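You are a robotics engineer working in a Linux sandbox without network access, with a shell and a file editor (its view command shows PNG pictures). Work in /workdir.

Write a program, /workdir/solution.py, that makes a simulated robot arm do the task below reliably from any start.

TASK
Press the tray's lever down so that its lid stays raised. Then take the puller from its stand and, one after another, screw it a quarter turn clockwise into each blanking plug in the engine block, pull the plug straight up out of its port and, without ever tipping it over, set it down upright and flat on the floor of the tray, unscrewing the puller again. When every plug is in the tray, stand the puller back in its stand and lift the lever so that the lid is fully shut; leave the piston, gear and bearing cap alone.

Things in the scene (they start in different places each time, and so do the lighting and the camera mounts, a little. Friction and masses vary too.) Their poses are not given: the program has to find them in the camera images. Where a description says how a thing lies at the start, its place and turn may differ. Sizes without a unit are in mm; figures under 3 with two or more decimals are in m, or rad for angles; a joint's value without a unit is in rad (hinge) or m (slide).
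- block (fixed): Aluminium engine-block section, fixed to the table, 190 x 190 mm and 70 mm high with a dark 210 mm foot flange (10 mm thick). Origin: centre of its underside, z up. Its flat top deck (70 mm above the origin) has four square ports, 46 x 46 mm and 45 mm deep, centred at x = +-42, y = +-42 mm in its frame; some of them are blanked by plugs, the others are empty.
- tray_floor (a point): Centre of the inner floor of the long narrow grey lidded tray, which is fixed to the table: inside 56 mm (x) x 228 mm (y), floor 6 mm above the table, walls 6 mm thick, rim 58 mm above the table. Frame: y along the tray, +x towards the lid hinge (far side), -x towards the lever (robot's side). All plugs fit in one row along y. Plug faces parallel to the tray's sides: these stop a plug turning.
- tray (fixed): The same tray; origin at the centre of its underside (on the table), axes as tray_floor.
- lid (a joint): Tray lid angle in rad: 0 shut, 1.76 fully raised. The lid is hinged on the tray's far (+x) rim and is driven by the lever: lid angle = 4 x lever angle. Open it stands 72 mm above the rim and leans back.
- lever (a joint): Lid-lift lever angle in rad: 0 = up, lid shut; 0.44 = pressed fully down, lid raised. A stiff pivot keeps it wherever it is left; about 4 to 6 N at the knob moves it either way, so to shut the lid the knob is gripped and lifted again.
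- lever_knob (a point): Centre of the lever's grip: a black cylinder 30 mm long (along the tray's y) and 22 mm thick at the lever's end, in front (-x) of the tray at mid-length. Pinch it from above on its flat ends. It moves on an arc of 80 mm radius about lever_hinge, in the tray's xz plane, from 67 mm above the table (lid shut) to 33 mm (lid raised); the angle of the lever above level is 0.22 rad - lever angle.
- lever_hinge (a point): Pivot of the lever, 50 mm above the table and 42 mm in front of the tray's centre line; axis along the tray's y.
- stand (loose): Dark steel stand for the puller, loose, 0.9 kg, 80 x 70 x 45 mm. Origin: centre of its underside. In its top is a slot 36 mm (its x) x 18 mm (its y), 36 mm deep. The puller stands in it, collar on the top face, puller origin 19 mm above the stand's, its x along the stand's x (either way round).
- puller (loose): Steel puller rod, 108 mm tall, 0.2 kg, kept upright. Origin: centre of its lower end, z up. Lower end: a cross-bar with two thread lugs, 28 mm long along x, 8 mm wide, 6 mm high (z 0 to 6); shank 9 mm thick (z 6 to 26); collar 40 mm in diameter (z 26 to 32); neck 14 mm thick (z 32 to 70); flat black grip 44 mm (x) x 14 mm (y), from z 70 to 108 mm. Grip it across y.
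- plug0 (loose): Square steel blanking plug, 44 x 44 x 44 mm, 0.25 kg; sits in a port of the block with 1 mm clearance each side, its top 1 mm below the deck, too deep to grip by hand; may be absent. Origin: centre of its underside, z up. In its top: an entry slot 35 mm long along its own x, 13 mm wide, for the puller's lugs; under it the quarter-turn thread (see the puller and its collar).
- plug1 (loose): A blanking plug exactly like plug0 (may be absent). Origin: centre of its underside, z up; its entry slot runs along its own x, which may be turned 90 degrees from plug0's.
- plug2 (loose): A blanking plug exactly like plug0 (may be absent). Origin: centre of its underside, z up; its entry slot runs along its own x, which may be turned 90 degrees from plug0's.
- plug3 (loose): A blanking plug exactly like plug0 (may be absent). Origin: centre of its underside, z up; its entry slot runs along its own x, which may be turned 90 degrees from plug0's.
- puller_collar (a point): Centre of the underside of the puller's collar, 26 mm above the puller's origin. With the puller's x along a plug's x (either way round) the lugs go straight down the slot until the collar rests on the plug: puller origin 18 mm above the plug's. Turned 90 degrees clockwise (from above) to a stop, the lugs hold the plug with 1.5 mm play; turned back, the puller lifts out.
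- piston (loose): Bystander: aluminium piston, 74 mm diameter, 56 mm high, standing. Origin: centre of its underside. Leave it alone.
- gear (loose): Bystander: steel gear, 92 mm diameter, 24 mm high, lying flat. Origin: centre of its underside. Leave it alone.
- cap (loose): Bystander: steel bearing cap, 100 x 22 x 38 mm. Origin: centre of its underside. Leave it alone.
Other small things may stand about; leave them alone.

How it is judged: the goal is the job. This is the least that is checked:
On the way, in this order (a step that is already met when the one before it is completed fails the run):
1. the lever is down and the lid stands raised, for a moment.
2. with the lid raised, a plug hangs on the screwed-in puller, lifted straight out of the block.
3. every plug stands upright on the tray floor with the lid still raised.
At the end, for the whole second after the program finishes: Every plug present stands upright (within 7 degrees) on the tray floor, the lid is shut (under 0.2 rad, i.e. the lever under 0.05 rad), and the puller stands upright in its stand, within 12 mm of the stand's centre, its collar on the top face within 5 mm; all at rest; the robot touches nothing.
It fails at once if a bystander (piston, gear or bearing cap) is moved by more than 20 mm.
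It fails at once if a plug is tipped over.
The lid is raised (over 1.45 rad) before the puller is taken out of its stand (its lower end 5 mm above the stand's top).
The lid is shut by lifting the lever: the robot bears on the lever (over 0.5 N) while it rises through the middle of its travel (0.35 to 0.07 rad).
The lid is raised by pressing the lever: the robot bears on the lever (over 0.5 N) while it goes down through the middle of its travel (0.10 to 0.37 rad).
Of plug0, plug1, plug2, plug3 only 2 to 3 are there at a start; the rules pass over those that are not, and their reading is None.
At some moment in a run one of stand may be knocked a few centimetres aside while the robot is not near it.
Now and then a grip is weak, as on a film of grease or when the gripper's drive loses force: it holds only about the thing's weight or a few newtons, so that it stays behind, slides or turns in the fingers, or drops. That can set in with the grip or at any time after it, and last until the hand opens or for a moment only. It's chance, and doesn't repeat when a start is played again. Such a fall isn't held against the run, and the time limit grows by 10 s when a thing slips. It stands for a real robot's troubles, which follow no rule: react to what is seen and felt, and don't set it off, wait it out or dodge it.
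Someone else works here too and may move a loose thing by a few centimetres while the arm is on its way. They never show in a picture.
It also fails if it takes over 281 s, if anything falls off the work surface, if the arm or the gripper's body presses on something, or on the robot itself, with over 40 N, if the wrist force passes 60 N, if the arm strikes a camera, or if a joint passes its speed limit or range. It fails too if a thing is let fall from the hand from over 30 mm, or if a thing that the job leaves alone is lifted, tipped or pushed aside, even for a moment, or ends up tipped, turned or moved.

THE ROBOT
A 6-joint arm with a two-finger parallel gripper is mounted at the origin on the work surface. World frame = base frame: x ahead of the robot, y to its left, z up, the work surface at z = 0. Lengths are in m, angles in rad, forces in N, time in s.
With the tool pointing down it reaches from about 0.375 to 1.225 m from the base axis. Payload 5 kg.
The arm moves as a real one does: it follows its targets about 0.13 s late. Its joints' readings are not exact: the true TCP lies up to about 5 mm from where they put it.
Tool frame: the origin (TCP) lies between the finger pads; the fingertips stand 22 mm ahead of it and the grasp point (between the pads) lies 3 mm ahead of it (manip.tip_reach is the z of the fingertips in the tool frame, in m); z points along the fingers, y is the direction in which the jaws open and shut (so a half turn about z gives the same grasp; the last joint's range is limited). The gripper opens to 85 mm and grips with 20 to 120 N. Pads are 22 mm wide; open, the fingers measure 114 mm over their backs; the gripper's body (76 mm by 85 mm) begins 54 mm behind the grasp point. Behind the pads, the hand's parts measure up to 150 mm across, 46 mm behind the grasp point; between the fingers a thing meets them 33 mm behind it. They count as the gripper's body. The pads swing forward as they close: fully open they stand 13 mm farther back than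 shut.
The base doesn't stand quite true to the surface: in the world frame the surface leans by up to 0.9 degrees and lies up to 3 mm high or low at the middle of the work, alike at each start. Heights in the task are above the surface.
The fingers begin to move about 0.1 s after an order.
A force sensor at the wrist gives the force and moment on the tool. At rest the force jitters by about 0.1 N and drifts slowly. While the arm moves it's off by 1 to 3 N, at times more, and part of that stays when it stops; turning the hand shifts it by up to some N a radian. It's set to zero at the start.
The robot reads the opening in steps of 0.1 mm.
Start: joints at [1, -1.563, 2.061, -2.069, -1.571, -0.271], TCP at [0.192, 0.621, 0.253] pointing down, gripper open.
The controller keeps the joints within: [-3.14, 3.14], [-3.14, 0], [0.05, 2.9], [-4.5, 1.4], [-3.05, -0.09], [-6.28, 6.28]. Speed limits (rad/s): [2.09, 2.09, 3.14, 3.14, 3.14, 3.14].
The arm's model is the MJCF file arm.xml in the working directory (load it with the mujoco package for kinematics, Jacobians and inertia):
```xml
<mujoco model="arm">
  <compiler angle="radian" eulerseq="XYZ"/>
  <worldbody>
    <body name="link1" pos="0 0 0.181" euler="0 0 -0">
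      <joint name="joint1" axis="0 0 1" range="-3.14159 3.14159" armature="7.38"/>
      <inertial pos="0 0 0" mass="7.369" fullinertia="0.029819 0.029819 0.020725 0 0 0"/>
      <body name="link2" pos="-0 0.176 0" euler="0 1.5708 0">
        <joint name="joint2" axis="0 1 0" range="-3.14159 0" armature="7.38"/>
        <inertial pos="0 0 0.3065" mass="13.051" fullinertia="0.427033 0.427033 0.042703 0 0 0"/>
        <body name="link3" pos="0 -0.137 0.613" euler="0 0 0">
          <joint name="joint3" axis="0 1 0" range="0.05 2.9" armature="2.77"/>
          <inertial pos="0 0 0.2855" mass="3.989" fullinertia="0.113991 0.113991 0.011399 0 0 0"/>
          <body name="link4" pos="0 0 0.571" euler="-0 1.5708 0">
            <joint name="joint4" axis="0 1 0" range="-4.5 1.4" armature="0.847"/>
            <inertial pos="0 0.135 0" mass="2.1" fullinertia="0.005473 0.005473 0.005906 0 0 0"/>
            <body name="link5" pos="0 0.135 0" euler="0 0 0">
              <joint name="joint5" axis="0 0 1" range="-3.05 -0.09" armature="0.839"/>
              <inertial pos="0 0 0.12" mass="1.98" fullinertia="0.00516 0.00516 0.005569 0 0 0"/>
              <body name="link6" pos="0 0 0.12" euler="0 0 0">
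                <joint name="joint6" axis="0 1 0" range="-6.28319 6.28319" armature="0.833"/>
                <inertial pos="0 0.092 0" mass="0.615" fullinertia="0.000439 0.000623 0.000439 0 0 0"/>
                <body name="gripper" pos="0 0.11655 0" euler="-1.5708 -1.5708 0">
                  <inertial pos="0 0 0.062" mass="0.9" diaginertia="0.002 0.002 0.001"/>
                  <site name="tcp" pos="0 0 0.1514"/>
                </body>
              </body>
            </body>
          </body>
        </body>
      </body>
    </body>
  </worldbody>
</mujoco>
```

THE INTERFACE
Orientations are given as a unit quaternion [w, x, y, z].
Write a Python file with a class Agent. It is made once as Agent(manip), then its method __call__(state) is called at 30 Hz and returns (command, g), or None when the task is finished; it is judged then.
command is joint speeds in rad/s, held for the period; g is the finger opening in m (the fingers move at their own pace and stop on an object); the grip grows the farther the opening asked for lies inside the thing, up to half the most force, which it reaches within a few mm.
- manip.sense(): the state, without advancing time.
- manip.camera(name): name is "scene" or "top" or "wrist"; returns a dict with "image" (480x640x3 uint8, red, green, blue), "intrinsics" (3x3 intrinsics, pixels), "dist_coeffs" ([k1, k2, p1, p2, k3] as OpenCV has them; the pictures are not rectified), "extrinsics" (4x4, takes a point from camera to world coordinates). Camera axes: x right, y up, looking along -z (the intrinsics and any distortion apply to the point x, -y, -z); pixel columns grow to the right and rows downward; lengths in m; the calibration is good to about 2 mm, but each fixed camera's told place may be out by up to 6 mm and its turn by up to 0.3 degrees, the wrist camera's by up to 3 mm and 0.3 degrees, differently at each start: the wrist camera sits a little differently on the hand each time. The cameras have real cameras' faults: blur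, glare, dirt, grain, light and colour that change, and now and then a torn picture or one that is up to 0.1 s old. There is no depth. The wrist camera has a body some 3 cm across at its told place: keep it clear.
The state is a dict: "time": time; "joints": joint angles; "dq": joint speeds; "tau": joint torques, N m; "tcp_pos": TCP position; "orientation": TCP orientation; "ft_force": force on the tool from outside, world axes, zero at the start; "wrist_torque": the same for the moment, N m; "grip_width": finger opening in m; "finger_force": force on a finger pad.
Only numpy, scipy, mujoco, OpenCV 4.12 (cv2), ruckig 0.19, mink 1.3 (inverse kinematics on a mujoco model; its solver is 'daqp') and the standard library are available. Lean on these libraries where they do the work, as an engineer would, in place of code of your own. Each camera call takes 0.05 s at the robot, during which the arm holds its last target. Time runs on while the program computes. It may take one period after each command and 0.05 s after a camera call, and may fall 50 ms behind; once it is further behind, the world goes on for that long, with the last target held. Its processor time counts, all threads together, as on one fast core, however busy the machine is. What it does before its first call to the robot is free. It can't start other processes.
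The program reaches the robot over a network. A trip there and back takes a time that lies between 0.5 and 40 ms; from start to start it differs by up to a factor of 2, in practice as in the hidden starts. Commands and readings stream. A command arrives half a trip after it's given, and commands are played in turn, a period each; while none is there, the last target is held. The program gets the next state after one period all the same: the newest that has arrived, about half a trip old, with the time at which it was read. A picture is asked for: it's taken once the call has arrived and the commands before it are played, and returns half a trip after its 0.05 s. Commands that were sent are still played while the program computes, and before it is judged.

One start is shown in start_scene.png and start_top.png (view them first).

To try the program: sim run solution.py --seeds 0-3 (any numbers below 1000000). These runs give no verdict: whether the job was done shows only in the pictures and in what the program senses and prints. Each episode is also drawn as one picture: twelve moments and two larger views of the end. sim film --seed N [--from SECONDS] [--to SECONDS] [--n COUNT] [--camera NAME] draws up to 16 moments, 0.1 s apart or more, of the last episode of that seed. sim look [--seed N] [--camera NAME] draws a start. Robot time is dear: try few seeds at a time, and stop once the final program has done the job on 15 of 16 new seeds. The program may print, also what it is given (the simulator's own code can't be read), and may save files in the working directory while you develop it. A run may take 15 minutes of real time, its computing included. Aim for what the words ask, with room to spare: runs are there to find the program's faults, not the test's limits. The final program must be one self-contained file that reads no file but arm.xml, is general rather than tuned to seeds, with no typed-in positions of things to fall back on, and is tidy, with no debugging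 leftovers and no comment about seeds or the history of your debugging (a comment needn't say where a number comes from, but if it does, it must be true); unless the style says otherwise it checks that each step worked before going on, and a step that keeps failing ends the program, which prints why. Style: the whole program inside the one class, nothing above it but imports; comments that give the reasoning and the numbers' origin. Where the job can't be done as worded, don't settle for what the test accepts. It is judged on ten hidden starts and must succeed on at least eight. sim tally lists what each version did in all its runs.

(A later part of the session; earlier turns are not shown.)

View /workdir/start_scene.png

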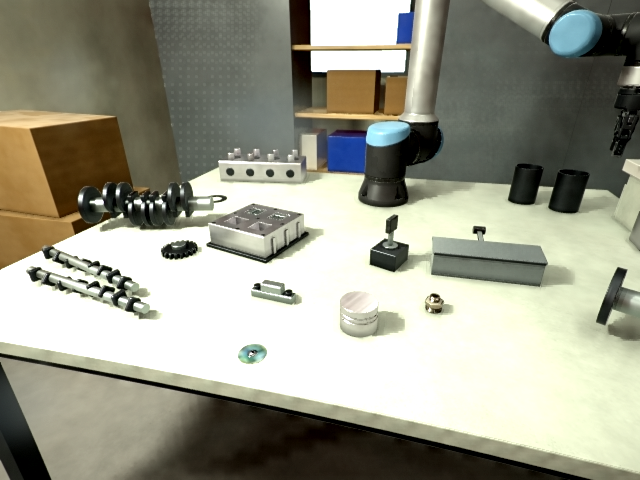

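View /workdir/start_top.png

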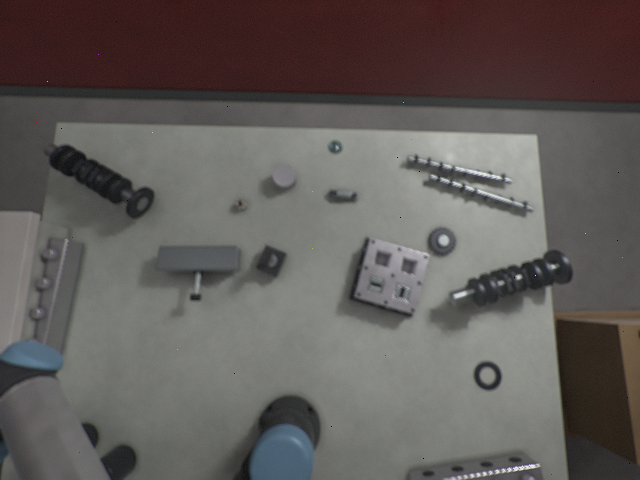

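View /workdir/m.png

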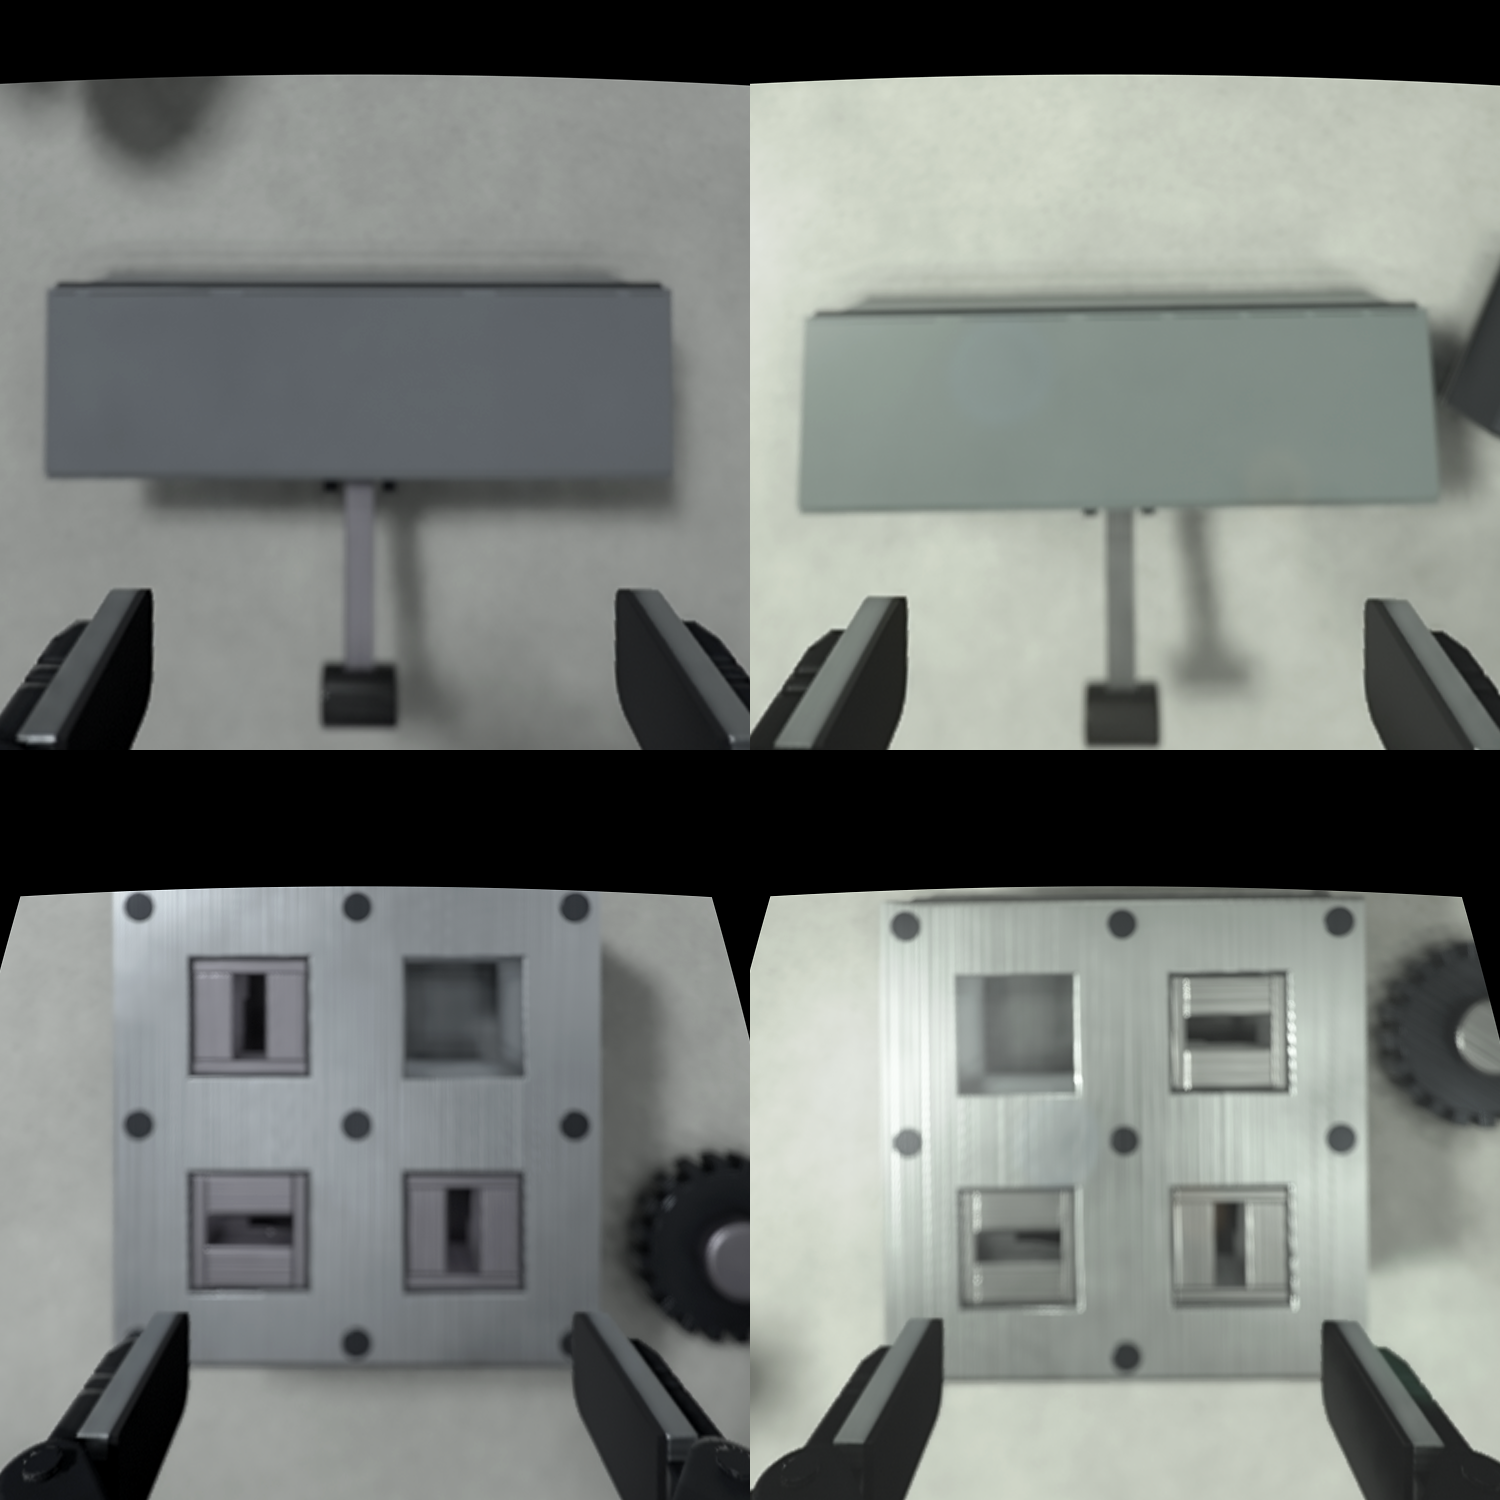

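```bash
cd /workdir; cat > dev/core.py <<'E'
import cv2
import mujoco
import numpy as np
import ruckig
from scipy.ndimage import map_coordinates, uniform_filter1d
from scipy.optimize import least_squares
from scipy.spatial.transform import Rotation


class Agent:
    DT = 1 / 30
    CLEAR = 0.17
    PORTS = [(x, y) for x in (-0.042, 0.042) for y in (-0.042, 0.042)]
    DARK, EITHER, LIGHT, HIDES = -1, 0, 1, None

    class Failed(Exception):
        """A step that could not be made to work."""

    def __init__(self, manip):
        cv2.setNumThreads(1)
        self.manip = manip
        self.arm = mujoco.MjModel.from_xml_path("arm.xml")
        self.kin = mujoco.MjData(self.arm)
        self.state = self.q = self.pose = None
        self.opening = 0.085
        self.table = np.eye(4)
        self.mount = np.eye(4)
        self.zero = np.zeros(6)
        self.job = self.run()

    def __call__(self, state):
        self.state = state
        if self.q is None:
            self.q = np.array(state["joints"])
            self.pose = self.flat(self.fk(self.q))
        try:
            return next(self.job, None)
        except self.Failed as why:
            self.say(f"giving up: {why}")
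            return None

    def say(self, text):
        print(f"{self.state['time']:6.1f} s  {text}")

    # ------------------------------------------------------------------ geometry

    @staticmethod
    def rigid(shift=(0, 0, 0), turn=(0, 0, 0)):
        T = np.eye(4)
        T[:3, :3] = Rotation.from_rotvec(turn).as_matrix()
        T[:3, 3] = shift
        return T

    def frame(self, pose):
        return self.rigid(pose[:3], (0, 0, pose[3]))

    @staticmethod
    def flat(T):
        return np.r_[T[:3, 3], np.arctan2(T[1, 0], T[0, 0])]

    @staticmethod
    def apply(T, points):
        return np.asarray(points) @ T[:3, :3].T + T[:3, 3]

    @staticmethod
    def nearest(angle, to, period):
        return angle + period * np.round((to - angle) / period)

    @staticmethod
    def box(size, centre):
        return np.array([(x, y, z) for x in (-.5, .5) for y in (-.5, .5) for z in (-.5, .5)]) * size + centre

    @staticmethod
    def rod(diameter, length, centre, axis=2):
        a = np.linspace(0, 2 * np.pi, 24, endpoint=False)
        rings = [np.c_[np.cos(a) * diameter / 2, np.sin(a) * diameter / 2, a * 0 + end * length]
                 for end in (-.5, .5)]
        return np.roll(np.vstack(rings), axis - 2, axis=1) + centre

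    # ------------------------------------------------------------------ models

    def block_model(self):
        grid = (-0.085, 0, 0.085)
        return ([(self.box((.19, .19, 0), (0, 0, .07)), self.EITHER)]
                + [(self.box((.046, .046, 0), (x, y, .07)), self.DARK) for x, y in self.PORTS]
                + [(self.rod(.011, 0, (x, y, .07)), self.DARK) for x in grid for y in grid])

    @staticmethod
    def knob(lever):
        return np.array([-.042 - .08 * np.cos(.22 - lever), 0, .05 + .08 * np.sin(.22 - lever)])

    def tray_model(self, lever):
        bar = self.apply(self.rigid((-.042, 0, .05), (0, .22 - lever, 0)), self.box((.08, .012, .008), (-.04, 0, 0)))
        lid = self.apply(self.rigid((.035, 0, .06), (0, 4 * lever, 0)), self.box((.074, .244, .004), (-.034, 0, 0)))
        parts = [(bar, self.EITHER), (self.rod(.022, .03, self.knob(lever), axis=1), self.DARK)]
        if lever > .2:
            parts += [(self.box((.068, .24, 0), (0, 0, .058)), self.EITHER),
                      (self.box((.056, .228, 0), (0, 0, .058)), self.EITHER)]
        return parts + [(lid, self.EITHER)]

    def stand_model(self):
        return [(self.box((.08, .07, .045), (0, 0, .0225)), self.DARK)]

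    def puller_model(self):
        return [(self.rod(.04, .006, (0, 0, .029)), self.EITHER),
                (self.rod(.014, .038, (0, 0, .051)), self.HIDES),
                (self.box((.044, .014, .038), (0, 0, .089)), self.DARK)]

    def hiding(self, parts, T):
        return [self.apply(T, corners) for corners, _ in parts]

    def fingers(self, width):
        tip = self.manip.tip_reach - .013 * (width / .085) ** 2
        finger = np.vstack([self.box((.024, .011, 0), (0, width / 2 + .0045, tip + .001)),
                            self.box((.03, .024, 0), (0, width / 2 + .011, tip - .035))])
        links = np.vstack([self.box((.042, .026, 0), (0, width / 2 + .008, tip - .033)),
                           self.box((.042, .07, 0), (0, .04, -.06))])
        return [part * (1, side, 1) for part in (finger, links) for side in (-1, 1)]

    # ------------------------------------------------------------------ vision

    def picture(self, name, count=3):
        shots = [self.manip.camera(name) for _ in range(count)]
        view = shots[-1]
        grey = np.median([cv2.cvtColor(s["image"], cv2.COLOR_RGB2GRAY) for s in shots], axis=0)
        view["grey"] = np.log(cv2.GaussianBlur(cv2.medianBlur(grey.astype("f4"), 3), (0, 0), .7) + 15)
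        view["wrist"] = name == "wrist"
        view["hand"] = self.fk(self.state["joints"])
        view["width"] = self.state["grip_width"]
        return view

    def eye(self, view):
        return np.linalg.inv(self.table) @ view["extrinsics"] @ (self.mount if view["wrist"] else np.eye(4))

    def project(self, view, points, eye=None):
        eye = self.eye(view) if eye is None else eye
        p = (points - eye[:3, 3]) @ eye[:3, :3]
        x, y = -p[..., 0] / p[..., 2], p[..., 1] / p[..., 2]
        k1, k2, p1, p2, k3 = view["dist_coeffs"]
        r = x * x + y * y
        gain = 1 + r * (k1 + r * (k2 + r * k3))
        K = view["intrinsics"]
        return np.stack([K[0, 0] * (x * gain + 2 * p1 * x * y + p2 * (r + 2 * x * x)) + K[0, 2],
                         K[1, 1] * (y * gain + 2 * p2 * x * y + p1 * (r + 2 * y * y)) + K[1, 2]], -1)

    def outline(self, view, parts, T, screens=(), spacing=.002):
        eye = np.linalg.inv(self.eye(view)) @ T
        bodies = [corners for corners, _ in parts] + [self.apply(np.linalg.inv(T), s) for s in screens]
        if view["wrist"]:
            hand = np.linalg.inv(self.table @ T) @ view["hand"]
            bodies += [self.apply(hand, f) for f in self.fingers(view["width"])]

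        def ray(points):
            p = self.apply(eye, points)
            return p[:, :2] / np.maximum(-p[:, 2:], .01)

        hulls = [b[cv2.convexHull(ray(b).astype("f4") * 500, returnPoints=False)[:, 0]] for b in bodies]
        found = []
        for i, (_, shade) in enumerate(parts):
            if shade is self.HIDES:
                continue
            side = np.roll(hulls[i], -1, 0) - hulls[i]
            length = np.linalg.norm(side, axis=1)
            ends = np.cumsum(length)
            along = np.arange(spacing / 2, ends[-1], spacing)
            k = np.searchsorted(ends, along)
            tangent = side[k] / length[k, None]
            points = hulls[i][k] + tangent * (along - ends[k] + length[k])[:, None]
            seen = np.ones(len(points), bool)
            for hull in hulls[i + 1:]:
                a = ray(hull)
                d = np.roll(a, -1, 0) - a
                inward = np.c_[-d[:, 1], d[:, 0]] / (np.linalg.norm(d, axis=1)[:, None] + 1e-12)
                seen &= (ray(points) @ inward.T - (a * inward).sum(1)).min(1) < -.005
            found.append(np.c_[points, tangent, np.full(len(k), shade), np.full(len(k), i)][seen])
        found = np.vstack(found)
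        return found[:, :3], found[:, 3:6], found[:, 6], found[:, 7].astype(int)

    def search(self, view, parts, height, centre, reach, cell, yaws, count=1):
        radius = max(np.hypot(*corners[:, :2].T).max() for corners, _ in parts)
        eye = self.eye(view)[:3, 3]
        stamps = []
        for yaw in yaws:
            T = self.frame([*centre[:2], 0, yaw])
            points, tangents, shade, _ = self.outline(view, parts, T, spacing=cell)
            ends = [self.apply(T, p) - eye for p in (points, points + 1e-4 * tangents)]
            a, b = [(eye + p * ((height - eye[2]) / p[:, 2:]))[:, :2] @ (1, 1j) for p in ends]
            stamps.append(((a - complex(*centre[:2])) / cell, -1j * (b - a) / abs(b - a), shade))
        k = int(max(abs(s[0]).max() for s in stamps)) + 2
        axes = [centre[i] + cell * np.arange(-int(reach[i] / cell) - k, int(reach[i] / cell) + k + 1) for i in (0, 1)]
        X, Y = np.meshgrid(*axes, indexing="ij")
        uv = self.project(view, np.stack([X, Y, X * 0 + height], -1)).astype("f4")
        plan = cv2.remap(view["grey"], uv, None, cv2.INTER_LINEAR, borderMode=cv2.BORDER_REPLICATE)
        gx, gy = np.gradient(cv2.GaussianBlur(plan, (0, 0), .8))
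        size = np.hypot(gx, gy) + 1e-9
        unit = (gx + 1j * gy) / size
        fields = unit * size ** 2 / (size ** 2 + .04 ** 2), unit ** 2 * size ** 2 / (size ** 2 + .02 ** 2)
        fields = np.dstack([part for f in fields for part in (f.real, f.imag)]).astype("f4")
        scores = []
        for place, normal, shade in stamps:
            weights = -shade * normal, (shade == 0) * normal ** 2
            stamp = np.zeros((2 * k + 1, 2 * k + 1, 4), "f4")
            np.add.at(stamp, (np.rint(place.real).astype(int) + k, np.rint(place.imag).astype(int) + k),
                      np.transpose([part for w in weights for part in (w.real, w.imag)]) / len(place))
            scores.append(cv2.matchTemplate(fields, stamp, cv2.TM_CCORR))
        which, best = np.argmax(scores, 0), np.max(scores, 0)
        found = []
        for _ in range(count):
            i, j = np.unravel_index(best.argmax(), best.shape)
            found.append((np.array([axes[0][i + k], axes[1][j + k], 0, yaws[which[i, j]]]), best[i, j]))
            r = int(radius / cell / 2)
            best[max(i - r, 0):i + r, max(j - r, 0):j + r] = -1
        return found

    def edges(self, view, parts, T, reach, screens=()):
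        points, tangents, shade, part = self.outline(view, parts, T, screens)
        uv = self.project(view, self.apply(T, points))
        d = self.project(view, self.apply(T, points + 1e-4 * tangents)) - uv
        normal = np.c_[-d[:, 1], d[:, 0]] / np.linalg.norm(d, axis=1)[:, None]
        keep = np.all((uv > 8) & (uv < (632, 460)), axis=1)
        points, uv, normal, shade, part = (a[keep] for a in (points, uv, normal, shade, part))
        steps = np.arange(-reach - 2, reach + 2.1, .5)
        line = uv[:, None] + steps[:, None] * normal[:, None]
        profile = map_coordinates(view["grey"], [line[..., 1], line[..., 0]], order=1, mode="nearest")
        slope = (profile[:, 4:] - profile[:, :-4]) / 2
        slope = np.where(shade[:, None] == 0, abs(slope), -shade[:, None] * slope)
        steps = steps[2:-2]
        left, mid, right = slope[:, :-2], slope[:, 1:-1], slope[:, 2:]
        merit = np.where((mid >= left) & (mid > right), mid, 0) * np.exp(-(steps[1:-1] / reach) ** 2)
        rows, k = np.arange(len(uv)), merit.argmax(1)
        l, m, r = left[rows, k], mid[rows, k], right[rows, k]
        offset = steps[1:-1][k] + .25 * np.clip((r - l) / np.maximum(2 * m - l - r, 1e-9), -1, 1)
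        weight = np.where(merit[rows, k] > 0, m * m / (m * m + .02 ** 2), 0)
        return points, uv + offset[:, None] * normal, normal, weight, offset, part

    def support(self, views, parts, T, screens=()):
        found = [self.edges(view, parts, T, 3, screens) for view in views]
        hits = np.concatenate([weight * (abs(offset) < 1.5) for _, _, _, weight, offset, _ in found])
        return hits.sum() / max(len(hits), 20)

    def fit(self, views, parts, T, spread, screens=(), reaches=(8, 5, 3, 2.5)):
        spread = np.r_[spread, np.zeros(12 - len(spread))]
        free = spread > 0
        x, mount = np.zeros(free.sum()), self.mount

        def unpack(x):
            v = np.zeros(12)
            v[free] = x * spread[free]
            return T @ self.rigid(v[:3], v[3:6]), mount @ self.rigid(v[6:9], v[9:])

        def misfit(x):
            pose, self.mount = unpack(x)
            return np.concatenate([np.sqrt(weight) * ((self.project(view, self.apply(pose, points)) - uv) * normal).sum(1)
                                   for view, (points, uv, normal, weight, _, _) in zip(views, found)] + [x])

        for reach in reaches:
            found = [self.edges(view, parts, unpack(x)[0], reach, screens) for view in views]
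            x = least_squares(misfit, x, loss="soft_l1", f_scale=reach / 8, max_nfev=6).x
            self.mount = unpack(x)[1]
        pose = unpack(x)[0]
        return pose, self.support(views, parts, pose, screens)

    def fk(self, q):
        self.kin.qpos[:] = q
        mujoco.mj_kinematics(self.arm, self.kin)
        T = np.eye(4)
        T[:3, :3], T[:3, 3] = self.kin.site_xmat[0].reshape(3, 3), self.kin.site_xpos[0]
        return T
E
cat > dev/viz.py <<'E'
import cv2,numpy as np
def draw(a,view,models,scale=1):
    im=view['image'][...,::-1].astype('f4'); im=np.clip(255*(im/np.percentile(im,99))**.7,0,255).astype('u1')
    im=cv2.resize(im,None,fx=scale,fy=scale)
    for parts,T,*sc in models:
        p,uv,n,w,off,_=a.edges(view,parts,T,3,*sc)
        u=a.project(view,a.apply(T,p))
        for q,ww,o in zip(u,w,off): cv2.circle(im,tuple(int(v) for v in ((q+.5)*scale)),1 if scale>1 else 0,(0,255,0) if ww>.4 and abs(o)<1.5 else (0,0,255),-1)
    return im
def sheet(ims,n,name='m.png'):
    ims=list(ims)
    while len(ims)%n: ims.append(ims[0]*0)
    cv2.imwrite(name,np.vstack([np.hstack(ims[i:i+n]) for i in range(0,len(ims),n)]))
E
cat > dev/t2.py <<'E'
import sys,pickle,glob,time; sys.path.insert(0,'dev')
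from core import *; from viz import *
np.set_printoptions(precision=2,suppress=True,linewidth=200)
class M:
    tip_reach=.022
    def camera(s,n): return dict(s.c)
Agent.run=lambda s:None
ims=[]
for f in sorted(glob.glob('data/c2*')):
    d=pickle.load(open(f,'rb')); m=M(); a=Agent(m); V=[]
    for c in d['V']: m.c=c; a.state=c['st']; V.append(a.picture('wrist',1))
    t=time.time()
    B=d['B'][0]; B,s=a.search(V[5],a.block_model(),.07,B,(.02,.02),.0015,B[2]+np.radians(np.arange(-6,7,1.5)))[0]
    T,sup=a.fit(V[4:],a.block_model(),a.frame(B),[.01,.01,.01,.01,.01,.05,.002,.002,.002,.003,.003,.003],reaches=(12,8,5,3,2.5))
    print('block',s,sup,T[:3,3]*1e3,np.degrees(T[:2,2]),'mount',a.mount[:3,3]*1e3,np.degrees(Rotation.from_matrix(a.mount[:3,:3]).as_rotvec()),time.time()-t)
    for v in V[4:]: print('   ',(a.fit([v],a.block_model(),T,[.01,.01,.01,0,0,.05])[0]-T)[:3,3]*1e3,end='')
    print()
    ims+=[draw(a,V[5],[(a.block_model(),T)])]
    yaw=a.flat(T)[3]; a.table=T@a.rigid(turn=(0,0,-yaw))@a.rigid(-T[:3,3]*[1,1,0])
    B=d['T'][0]; B,s=a.search(V[0],a.tray_model(0),.06,B,(.03,.03),.0015,B[2]+np.radians(np.arange(-6,7,1.5)))[0]
    T,sup=a.fit(V[:2],a.tray_model(0),a.frame(B),[.01,.01,.003,0,0,.05]); print('tray',s,sup,a.flat(T)*1e3,time.time()-t)
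    ims+=[draw(a,V[0],[(a.tray_model(0),T)])]
    both=a.stand_model()+[(c+(0,0,.019),s) for c,s in a.puller_model()]
    B=d['S'][0]; B,s=a.search(V[2],both,.045,B,(.06,.06),.0015,B[2]+np.radians(np.arange(-90,90,4)))[0]
    T,sup=a.fit(V[2:4],both,a.frame(B),[.01,.01,.003,0,0,.05]); print('stand',s,sup,a.flat(T)*1e3,time.time()-t)
    P,sup=a.fit(V[2:4],a.puller_model(),T@a.rigid((0,0,.019)),[.003,.003,.003,0,0,.05]); print('puller',sup,a.flat(P)*1e3)
    ims+=[draw(a,V[2],[(both,T)])]
sheet(ims,3)
E
python dev/t2.py
```

View /workdir/m.png

```text
block 0.6319494 0.7387585371029162 [ 515.5  -176.96    3.3 ] [-0.11  0.42] mount [-2.16 -3.03 -0.35] [ 0.04 -0.57  2.29] 1.1430201530456543
    [-0.08 -0.08  0.28]    [ 0.24 -0.05  0.33]    [-0.06 -0.01  0.15]    [ 0.01  0.24 -0.37]
tray 0.76570356 0.5748501340404297 [565.48 210.72   3.03 -28.37] 2.111625909805298
stand 0.8289985 0.4812728505124037 [622.48  11.48  -4.16 505.26] 3.594212532043457
puller 0.4432900695358154 [622.39  11.58  16.18 512.45]
block 0.42288518 0.6627189095856144 [ 553.71 -275.44    5.8 ] [0.62 0.42] mount [-0.99 -1.13 -0.35] [ 0.09 -0.31  0.21] 1.112142562866211
    [-0.11  0.17  0.45]    [ 0.14 -0.15  0.36]    [ 0.17  0.03 -0.1 ]    [-0.25  0.2  -0.6 ]
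tray 0.7621831 0.5758337545587319 [492.35 371.28   5.15  22.47] 2.121467113494873
stand 0.84086424 0.5939524754286177 [453.5   73.77  -1.87 -86.56] 3.5620930194854736
puller 0.45640847712690263 [454.05  74.13  18.41 -80.29]
block 0.5812018 0.6841437240098822 [ 575.05 -340.08    3.75] [0.05 0.51] mount [-1.41  1.12  0.09] [ 0.12 -0.41  2.45] 1.103384256362915
    [-0.   -0.02  0.42]    [0.22 0.   0.32]    [-0.07 -0.03  0.11]    [-0.01  0.08 -0.39]
tray 0.6353554 0.5306215609445847 [521.32 199.27  10.25 216.86] 2.0901050567626953
stand 0.7951485 0.5632162558385153 [ 560.47   -3.32   -1.35 -201.7 ] 3.5351204872131348
puller 0.4069446159672012 [ 559.81   -3.21   18.28 -193.07]
block 0.6225235 0.6716861333838419 [ 489.24 -162.92    2.05] [-0.56  0.23] mount [-2.82 -3.22 -0.32] [ 0.47 -0.81  0.72] 1.1110739707946777
    [-0.07 -0.49 -1.45]    [ 0.09 -0.09  0.17]    [ 0.01  0.07 -0.26]    [ 0.06  0.46 -0.08]
tray 0.8059089 0.5989356665583884 [657.33 139.11   0.75  41.26] 2.0299079418182373
stand 0.72775704 0.44902166266751614 [ 491.04  118.01   -2.02 -286.97] 3.578122615814209
puller 0.4583833554558258 [ 489.68  118.07   16.03 -296.24]
```

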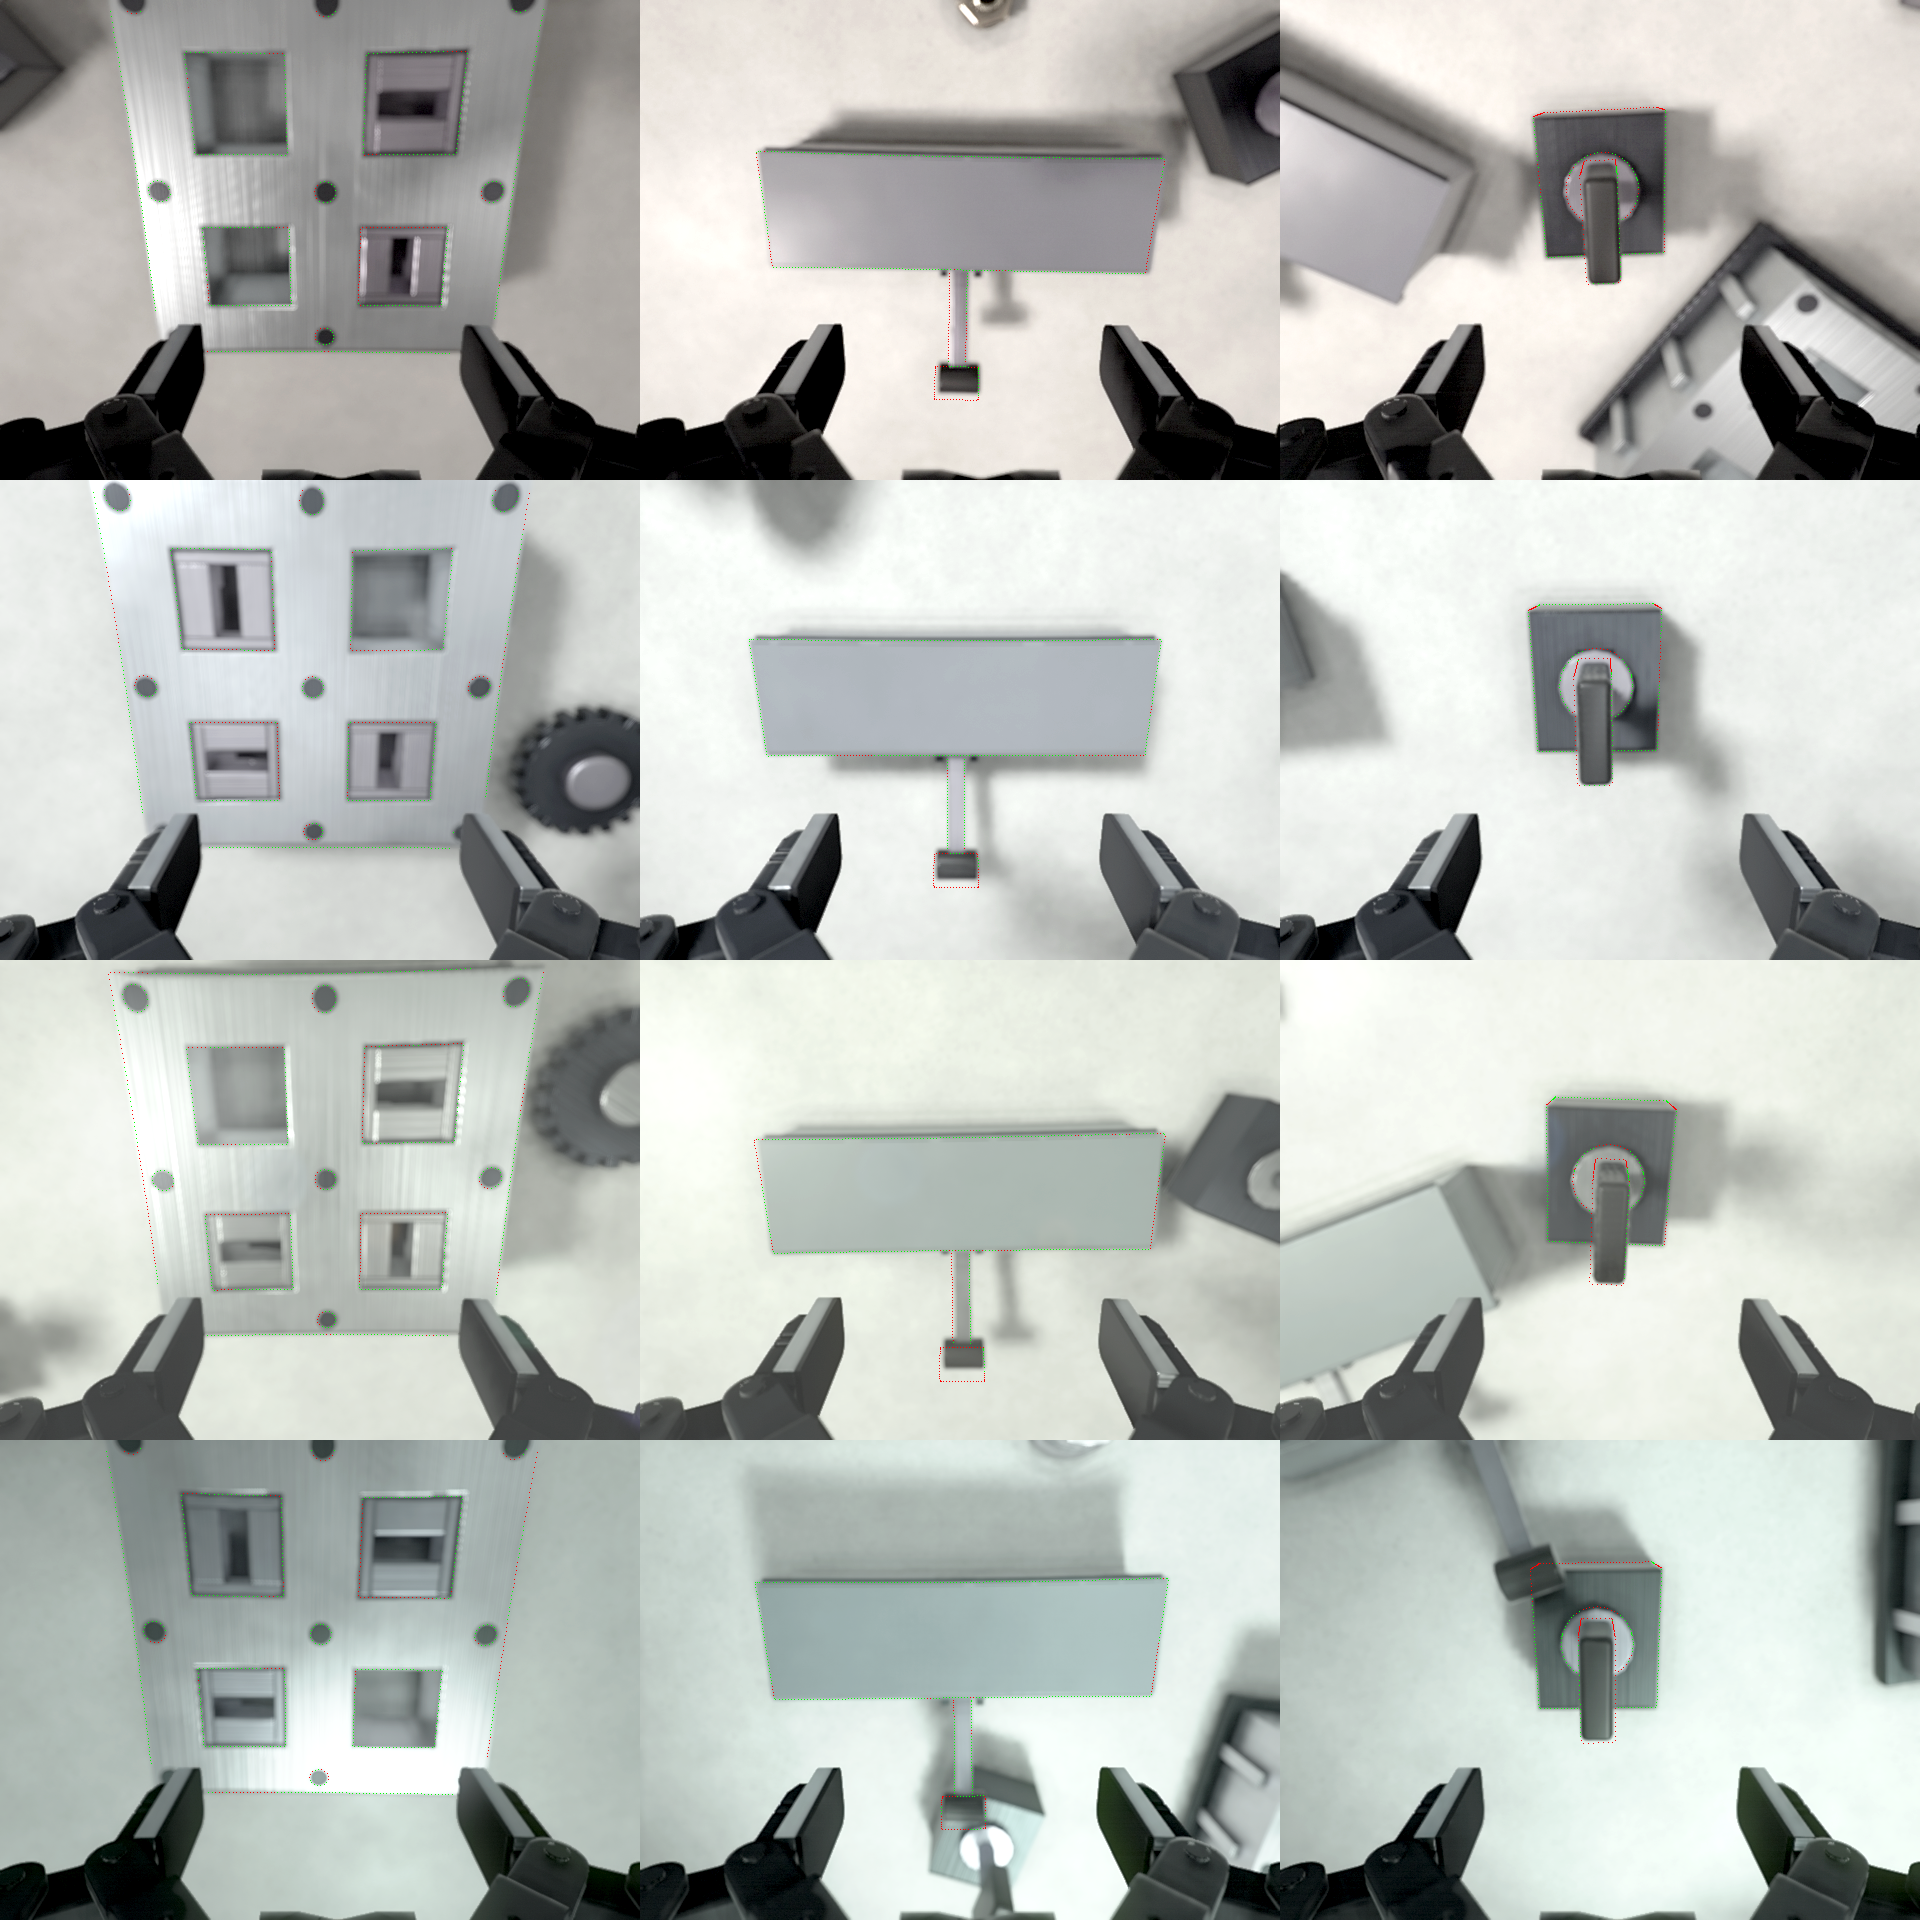

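```bash
cd /workdir; python - <<'E'
s=open('dev/core.py').read()
s=s.replace('''np.log(cv2.GaussianBlur(cv2.medianBlur(grey.astype("f4"), 3), (0, 0), .7) + 15)''','''cv2.GaussianBlur(cv2.medianBlur(grey.astype("f4"), 3), (0, 0), .7) + 15''')
s=s.replace('''cv2.remap(view["grey"], uv''','''cv2.remap(np.log(view["grey"]), uv''')
s=s.replace('''(profile[:, 4:] - profile[:, :-4]) / 2''','''(profile[:, 4:] - profile[:, :-4]) / (2 * profile.mean(1, keepdims=True))''')
old=s[s.index("            return np.concatenate([np.sqrt(weight)"):s.index("        pose = unpack(x)[0]\n")]
s=s.replace(old,'''            errors = [x]
            for view, (points, uv, normal, weight, _, _) in zip(views, found):
                e = ((self.project(view, self.apply(pose, points)) - uv) * normal).sum(1)
                errors.append(.5 * np.sqrt(weight) * e / (1 + (4 * e / reach) ** 2) ** .25)
            return np.concatenate(errors)

        for reach in reaches:
            found = [self.edges(view, parts, unpack(x)[0], reach, screens) for view in views]
            x = least_squares(misfit, x, method="lm", ftol=1e-3).x
            self.mount = unpack(x)[1]
''')
open('dev/core.py','w').write(s)
s=open('dev/t2.py').read()
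s=s.replace(".002,.002,.002,.003,.003,.003",".002,.002,.002,.002,.002,.002")
s=s.replace("    ims+=[draw(a,V[0]","""    for k in range(3):
        p,uv,n,w,off,part=[np.concatenate(z) for z in zip(*[a.edges(v,a.tray_model(0),T,8) for v in V[:2]])]
        for ax in (0,1):
            print(['%.1f'%np.median(off[(part==k)&(s*n[:,ax]>.9)]) for s in (-1,1)],end='')
    print()
    ims+=[draw(a,V[0]""")
s=s.replace("    yaw=a.flat","""    p,uv,n,w,off,part=[np.concatenate(z) for z in zip(*[a.edges(v,a.block_model(),T,4) for v in V[4:]])]
    print('   off',np.array([np.median(off[part==k]) for k in range(14)]))
    for sub in (a.block_model()[:1],a.block_model()[1:5],a.block_model()[5:]):
        U=a.fit(V[4:],sub,T,[.01,.01,.01,.01,.01,.05])[0]; print('   sub',(U-T)[:3,3]*1e3,np.degrees(U[:2,2]))
    yaw=a.flat""")
open('dev/t2.py','w').write(s)
E
python dev/t2.py 2>/dev/null
```

```text
block 0.6319494 0.7283023196654718 [ 515.15 -177.17    2.85] [0.19 0.33] mount [-1.41 -2.39 -0.94] [-0.03 -0.13  0.08] 1.0653810501098633
    [-0.04 -0.17  0.35]    [0.2  0.08 0.07]    [ 0.11 -0.09  0.17]    [-0.26  0.26 -0.47]
   off [-0.02  1.61  0.14  1.43  0.66 -0.59 -0.62  0.08 -0.42 -0.3  -0.73 -0.33 -0.83  0.49]
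   sub [-0.07  0.06  0.07] [0.32 0.02]
   sub [-0.01 -0.35 -0.27] [0.18 0.88]
   sub [ 0.11 -0.05 -0.01] [0.1  0.09]
tray 0.7304199 0.6521808879315175 [565.45 209.84   3.96 -67.43] 2.4271647930145264
['-1.5', '-0.4']['3.9', 'nan']['-2.0', '-1.6']['4.2', '-1.1']['2.3', '0.9']['0.7', '0.2']
stand 0.84152985 0.5904438791142074 [622.16  11.59  -2.64 463.18] 3.9094972610473633
puller 0.5204437547076695 [622.14  12.01  17.66 479.74]
block 0.42288518 0.6328590755455012 [ 553.76 -275.31    5.73] [0.5  0.36] mount [-0.26 -0.71 -0.48] [ 0.02 -0.11 -0.  ] 1.0597195625305176
    [-0.13  0.22  0.46]    [ 0.19 -0.08  0.33]    [ 0.18  0.04 -0.03]    [-0.32  0.07 -0.61]
   off [-0.1   1.38  1.35  0.47  1.43 -0.08 -0.72  0.98 -0.45 -0.29 -0.91  0.25 -0.56  0.01]
   sub [ 0.05 -0.09 -0.06] [0.09 0.4 ]
   sub [-0.46  0.05  0.47] [1.3  0.49]
   sub [ 0.37 -0.08 -0.37] [-0.    0.24]
tray 0.76584834 0.586790731576368 [492.47 371.37   4.72  18.75] 2.8257648944854736
['-0.4', '-0.3']['-2.8', 'nan']['-2.2', '-1.1']['3.9', '-8.2']['0.7', '0.5']['0.7', '-0.3']
stand 0.8425481 0.6405669153660251 [453.63  73.95  -1.44 -89.13] 4.382588863372803
puller 0.4571035835839599 [454.03  73.94  17.21 -79.14]
block 0.5812018 0.6587395509195683 [ 575.02 -339.8     4.22] [0.13 0.36] mount [-0.96  1.51  0.34] [ 0.03 -0.06  0.09] 1.3909416198730469
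    [-0.03 -0.1   0.22]    [0.16 0.16 0.16]    [ 0.05 -0.14  0.07]    [-0.37  0.11 -0.46]
   off [ 0.02  1.7   1.22  1.33  0.44  0.51 -0.42  0.13 -0.12 -0.55 -0.71  0.31 -0.35  0.54]
   sub [0.22 0.13 0.14] [-0.43  0.18]
   sub [-0.4  -0.43 -0.03] [0.67 0.96]
   sub [ 0.02 -0.2  -0.14] [0.01 0.23]
tray 0.6477354 0.48235063478847234 [520.72 199.49   8.25 175.29] 3.080942153930664
['-1.3', '-0.8']['-0.7', 'nan']['-2.2', '-1.9']['6.4', '1.3']['1.3', '1.3']['2.0', '0.2']
stand 0.81014013 0.573625186825739 [ 560.43   -2.75   -1.95 -247.67] 4.619566202163696
puller 0.36775616996442223 [ 560.02   -2.67   16.99 -254.16]
block 0.6225235 0.6248636556576079 [ 489.19 -162.73    1.84] [-0.45  0.02] mount [-0.95 -1.63 -0.63] [ 0.14 -0.24  0.05] 1.1046044826507568
    [-0.22 -0.44 -0.74]    [0.18 0.12 0.11]    [ 0.4  -0.04  0.14]    [-0.13  0.51 -0.23]
   off [-0.29  0.2   0.98  1.57  1.33 -0.57 -0.77  0.45 -0.26 -0.19 -0.84 -0.5  -1.2  -0.29]
   sub [ 0.14 -0.17 -0.03] [ 0.28 -0.05]
   sub [0.01 0.33 0.17] [-0.68 -0.2 ]
   sub [0.14 0.04 0.19] [-0.14  0.09]
tray 0.7724298 0.6438674649719992 [657.03 139.87   0.42  28.28] 2.6176085472106934
['-0.7', '-0.7']['6.1', 'nan']['-1.3', '-1.7']['1.7', '-0.2']['1.2', '1.4']['0.4', '0.4']
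stand 0.712427 0.48840582313949393 [ 490.79  118.54   -2.61 -302.52] 4.122618198394775
puller 0.5065652763398473 [ 489.58  118.72   14.89 -306.  ]
```

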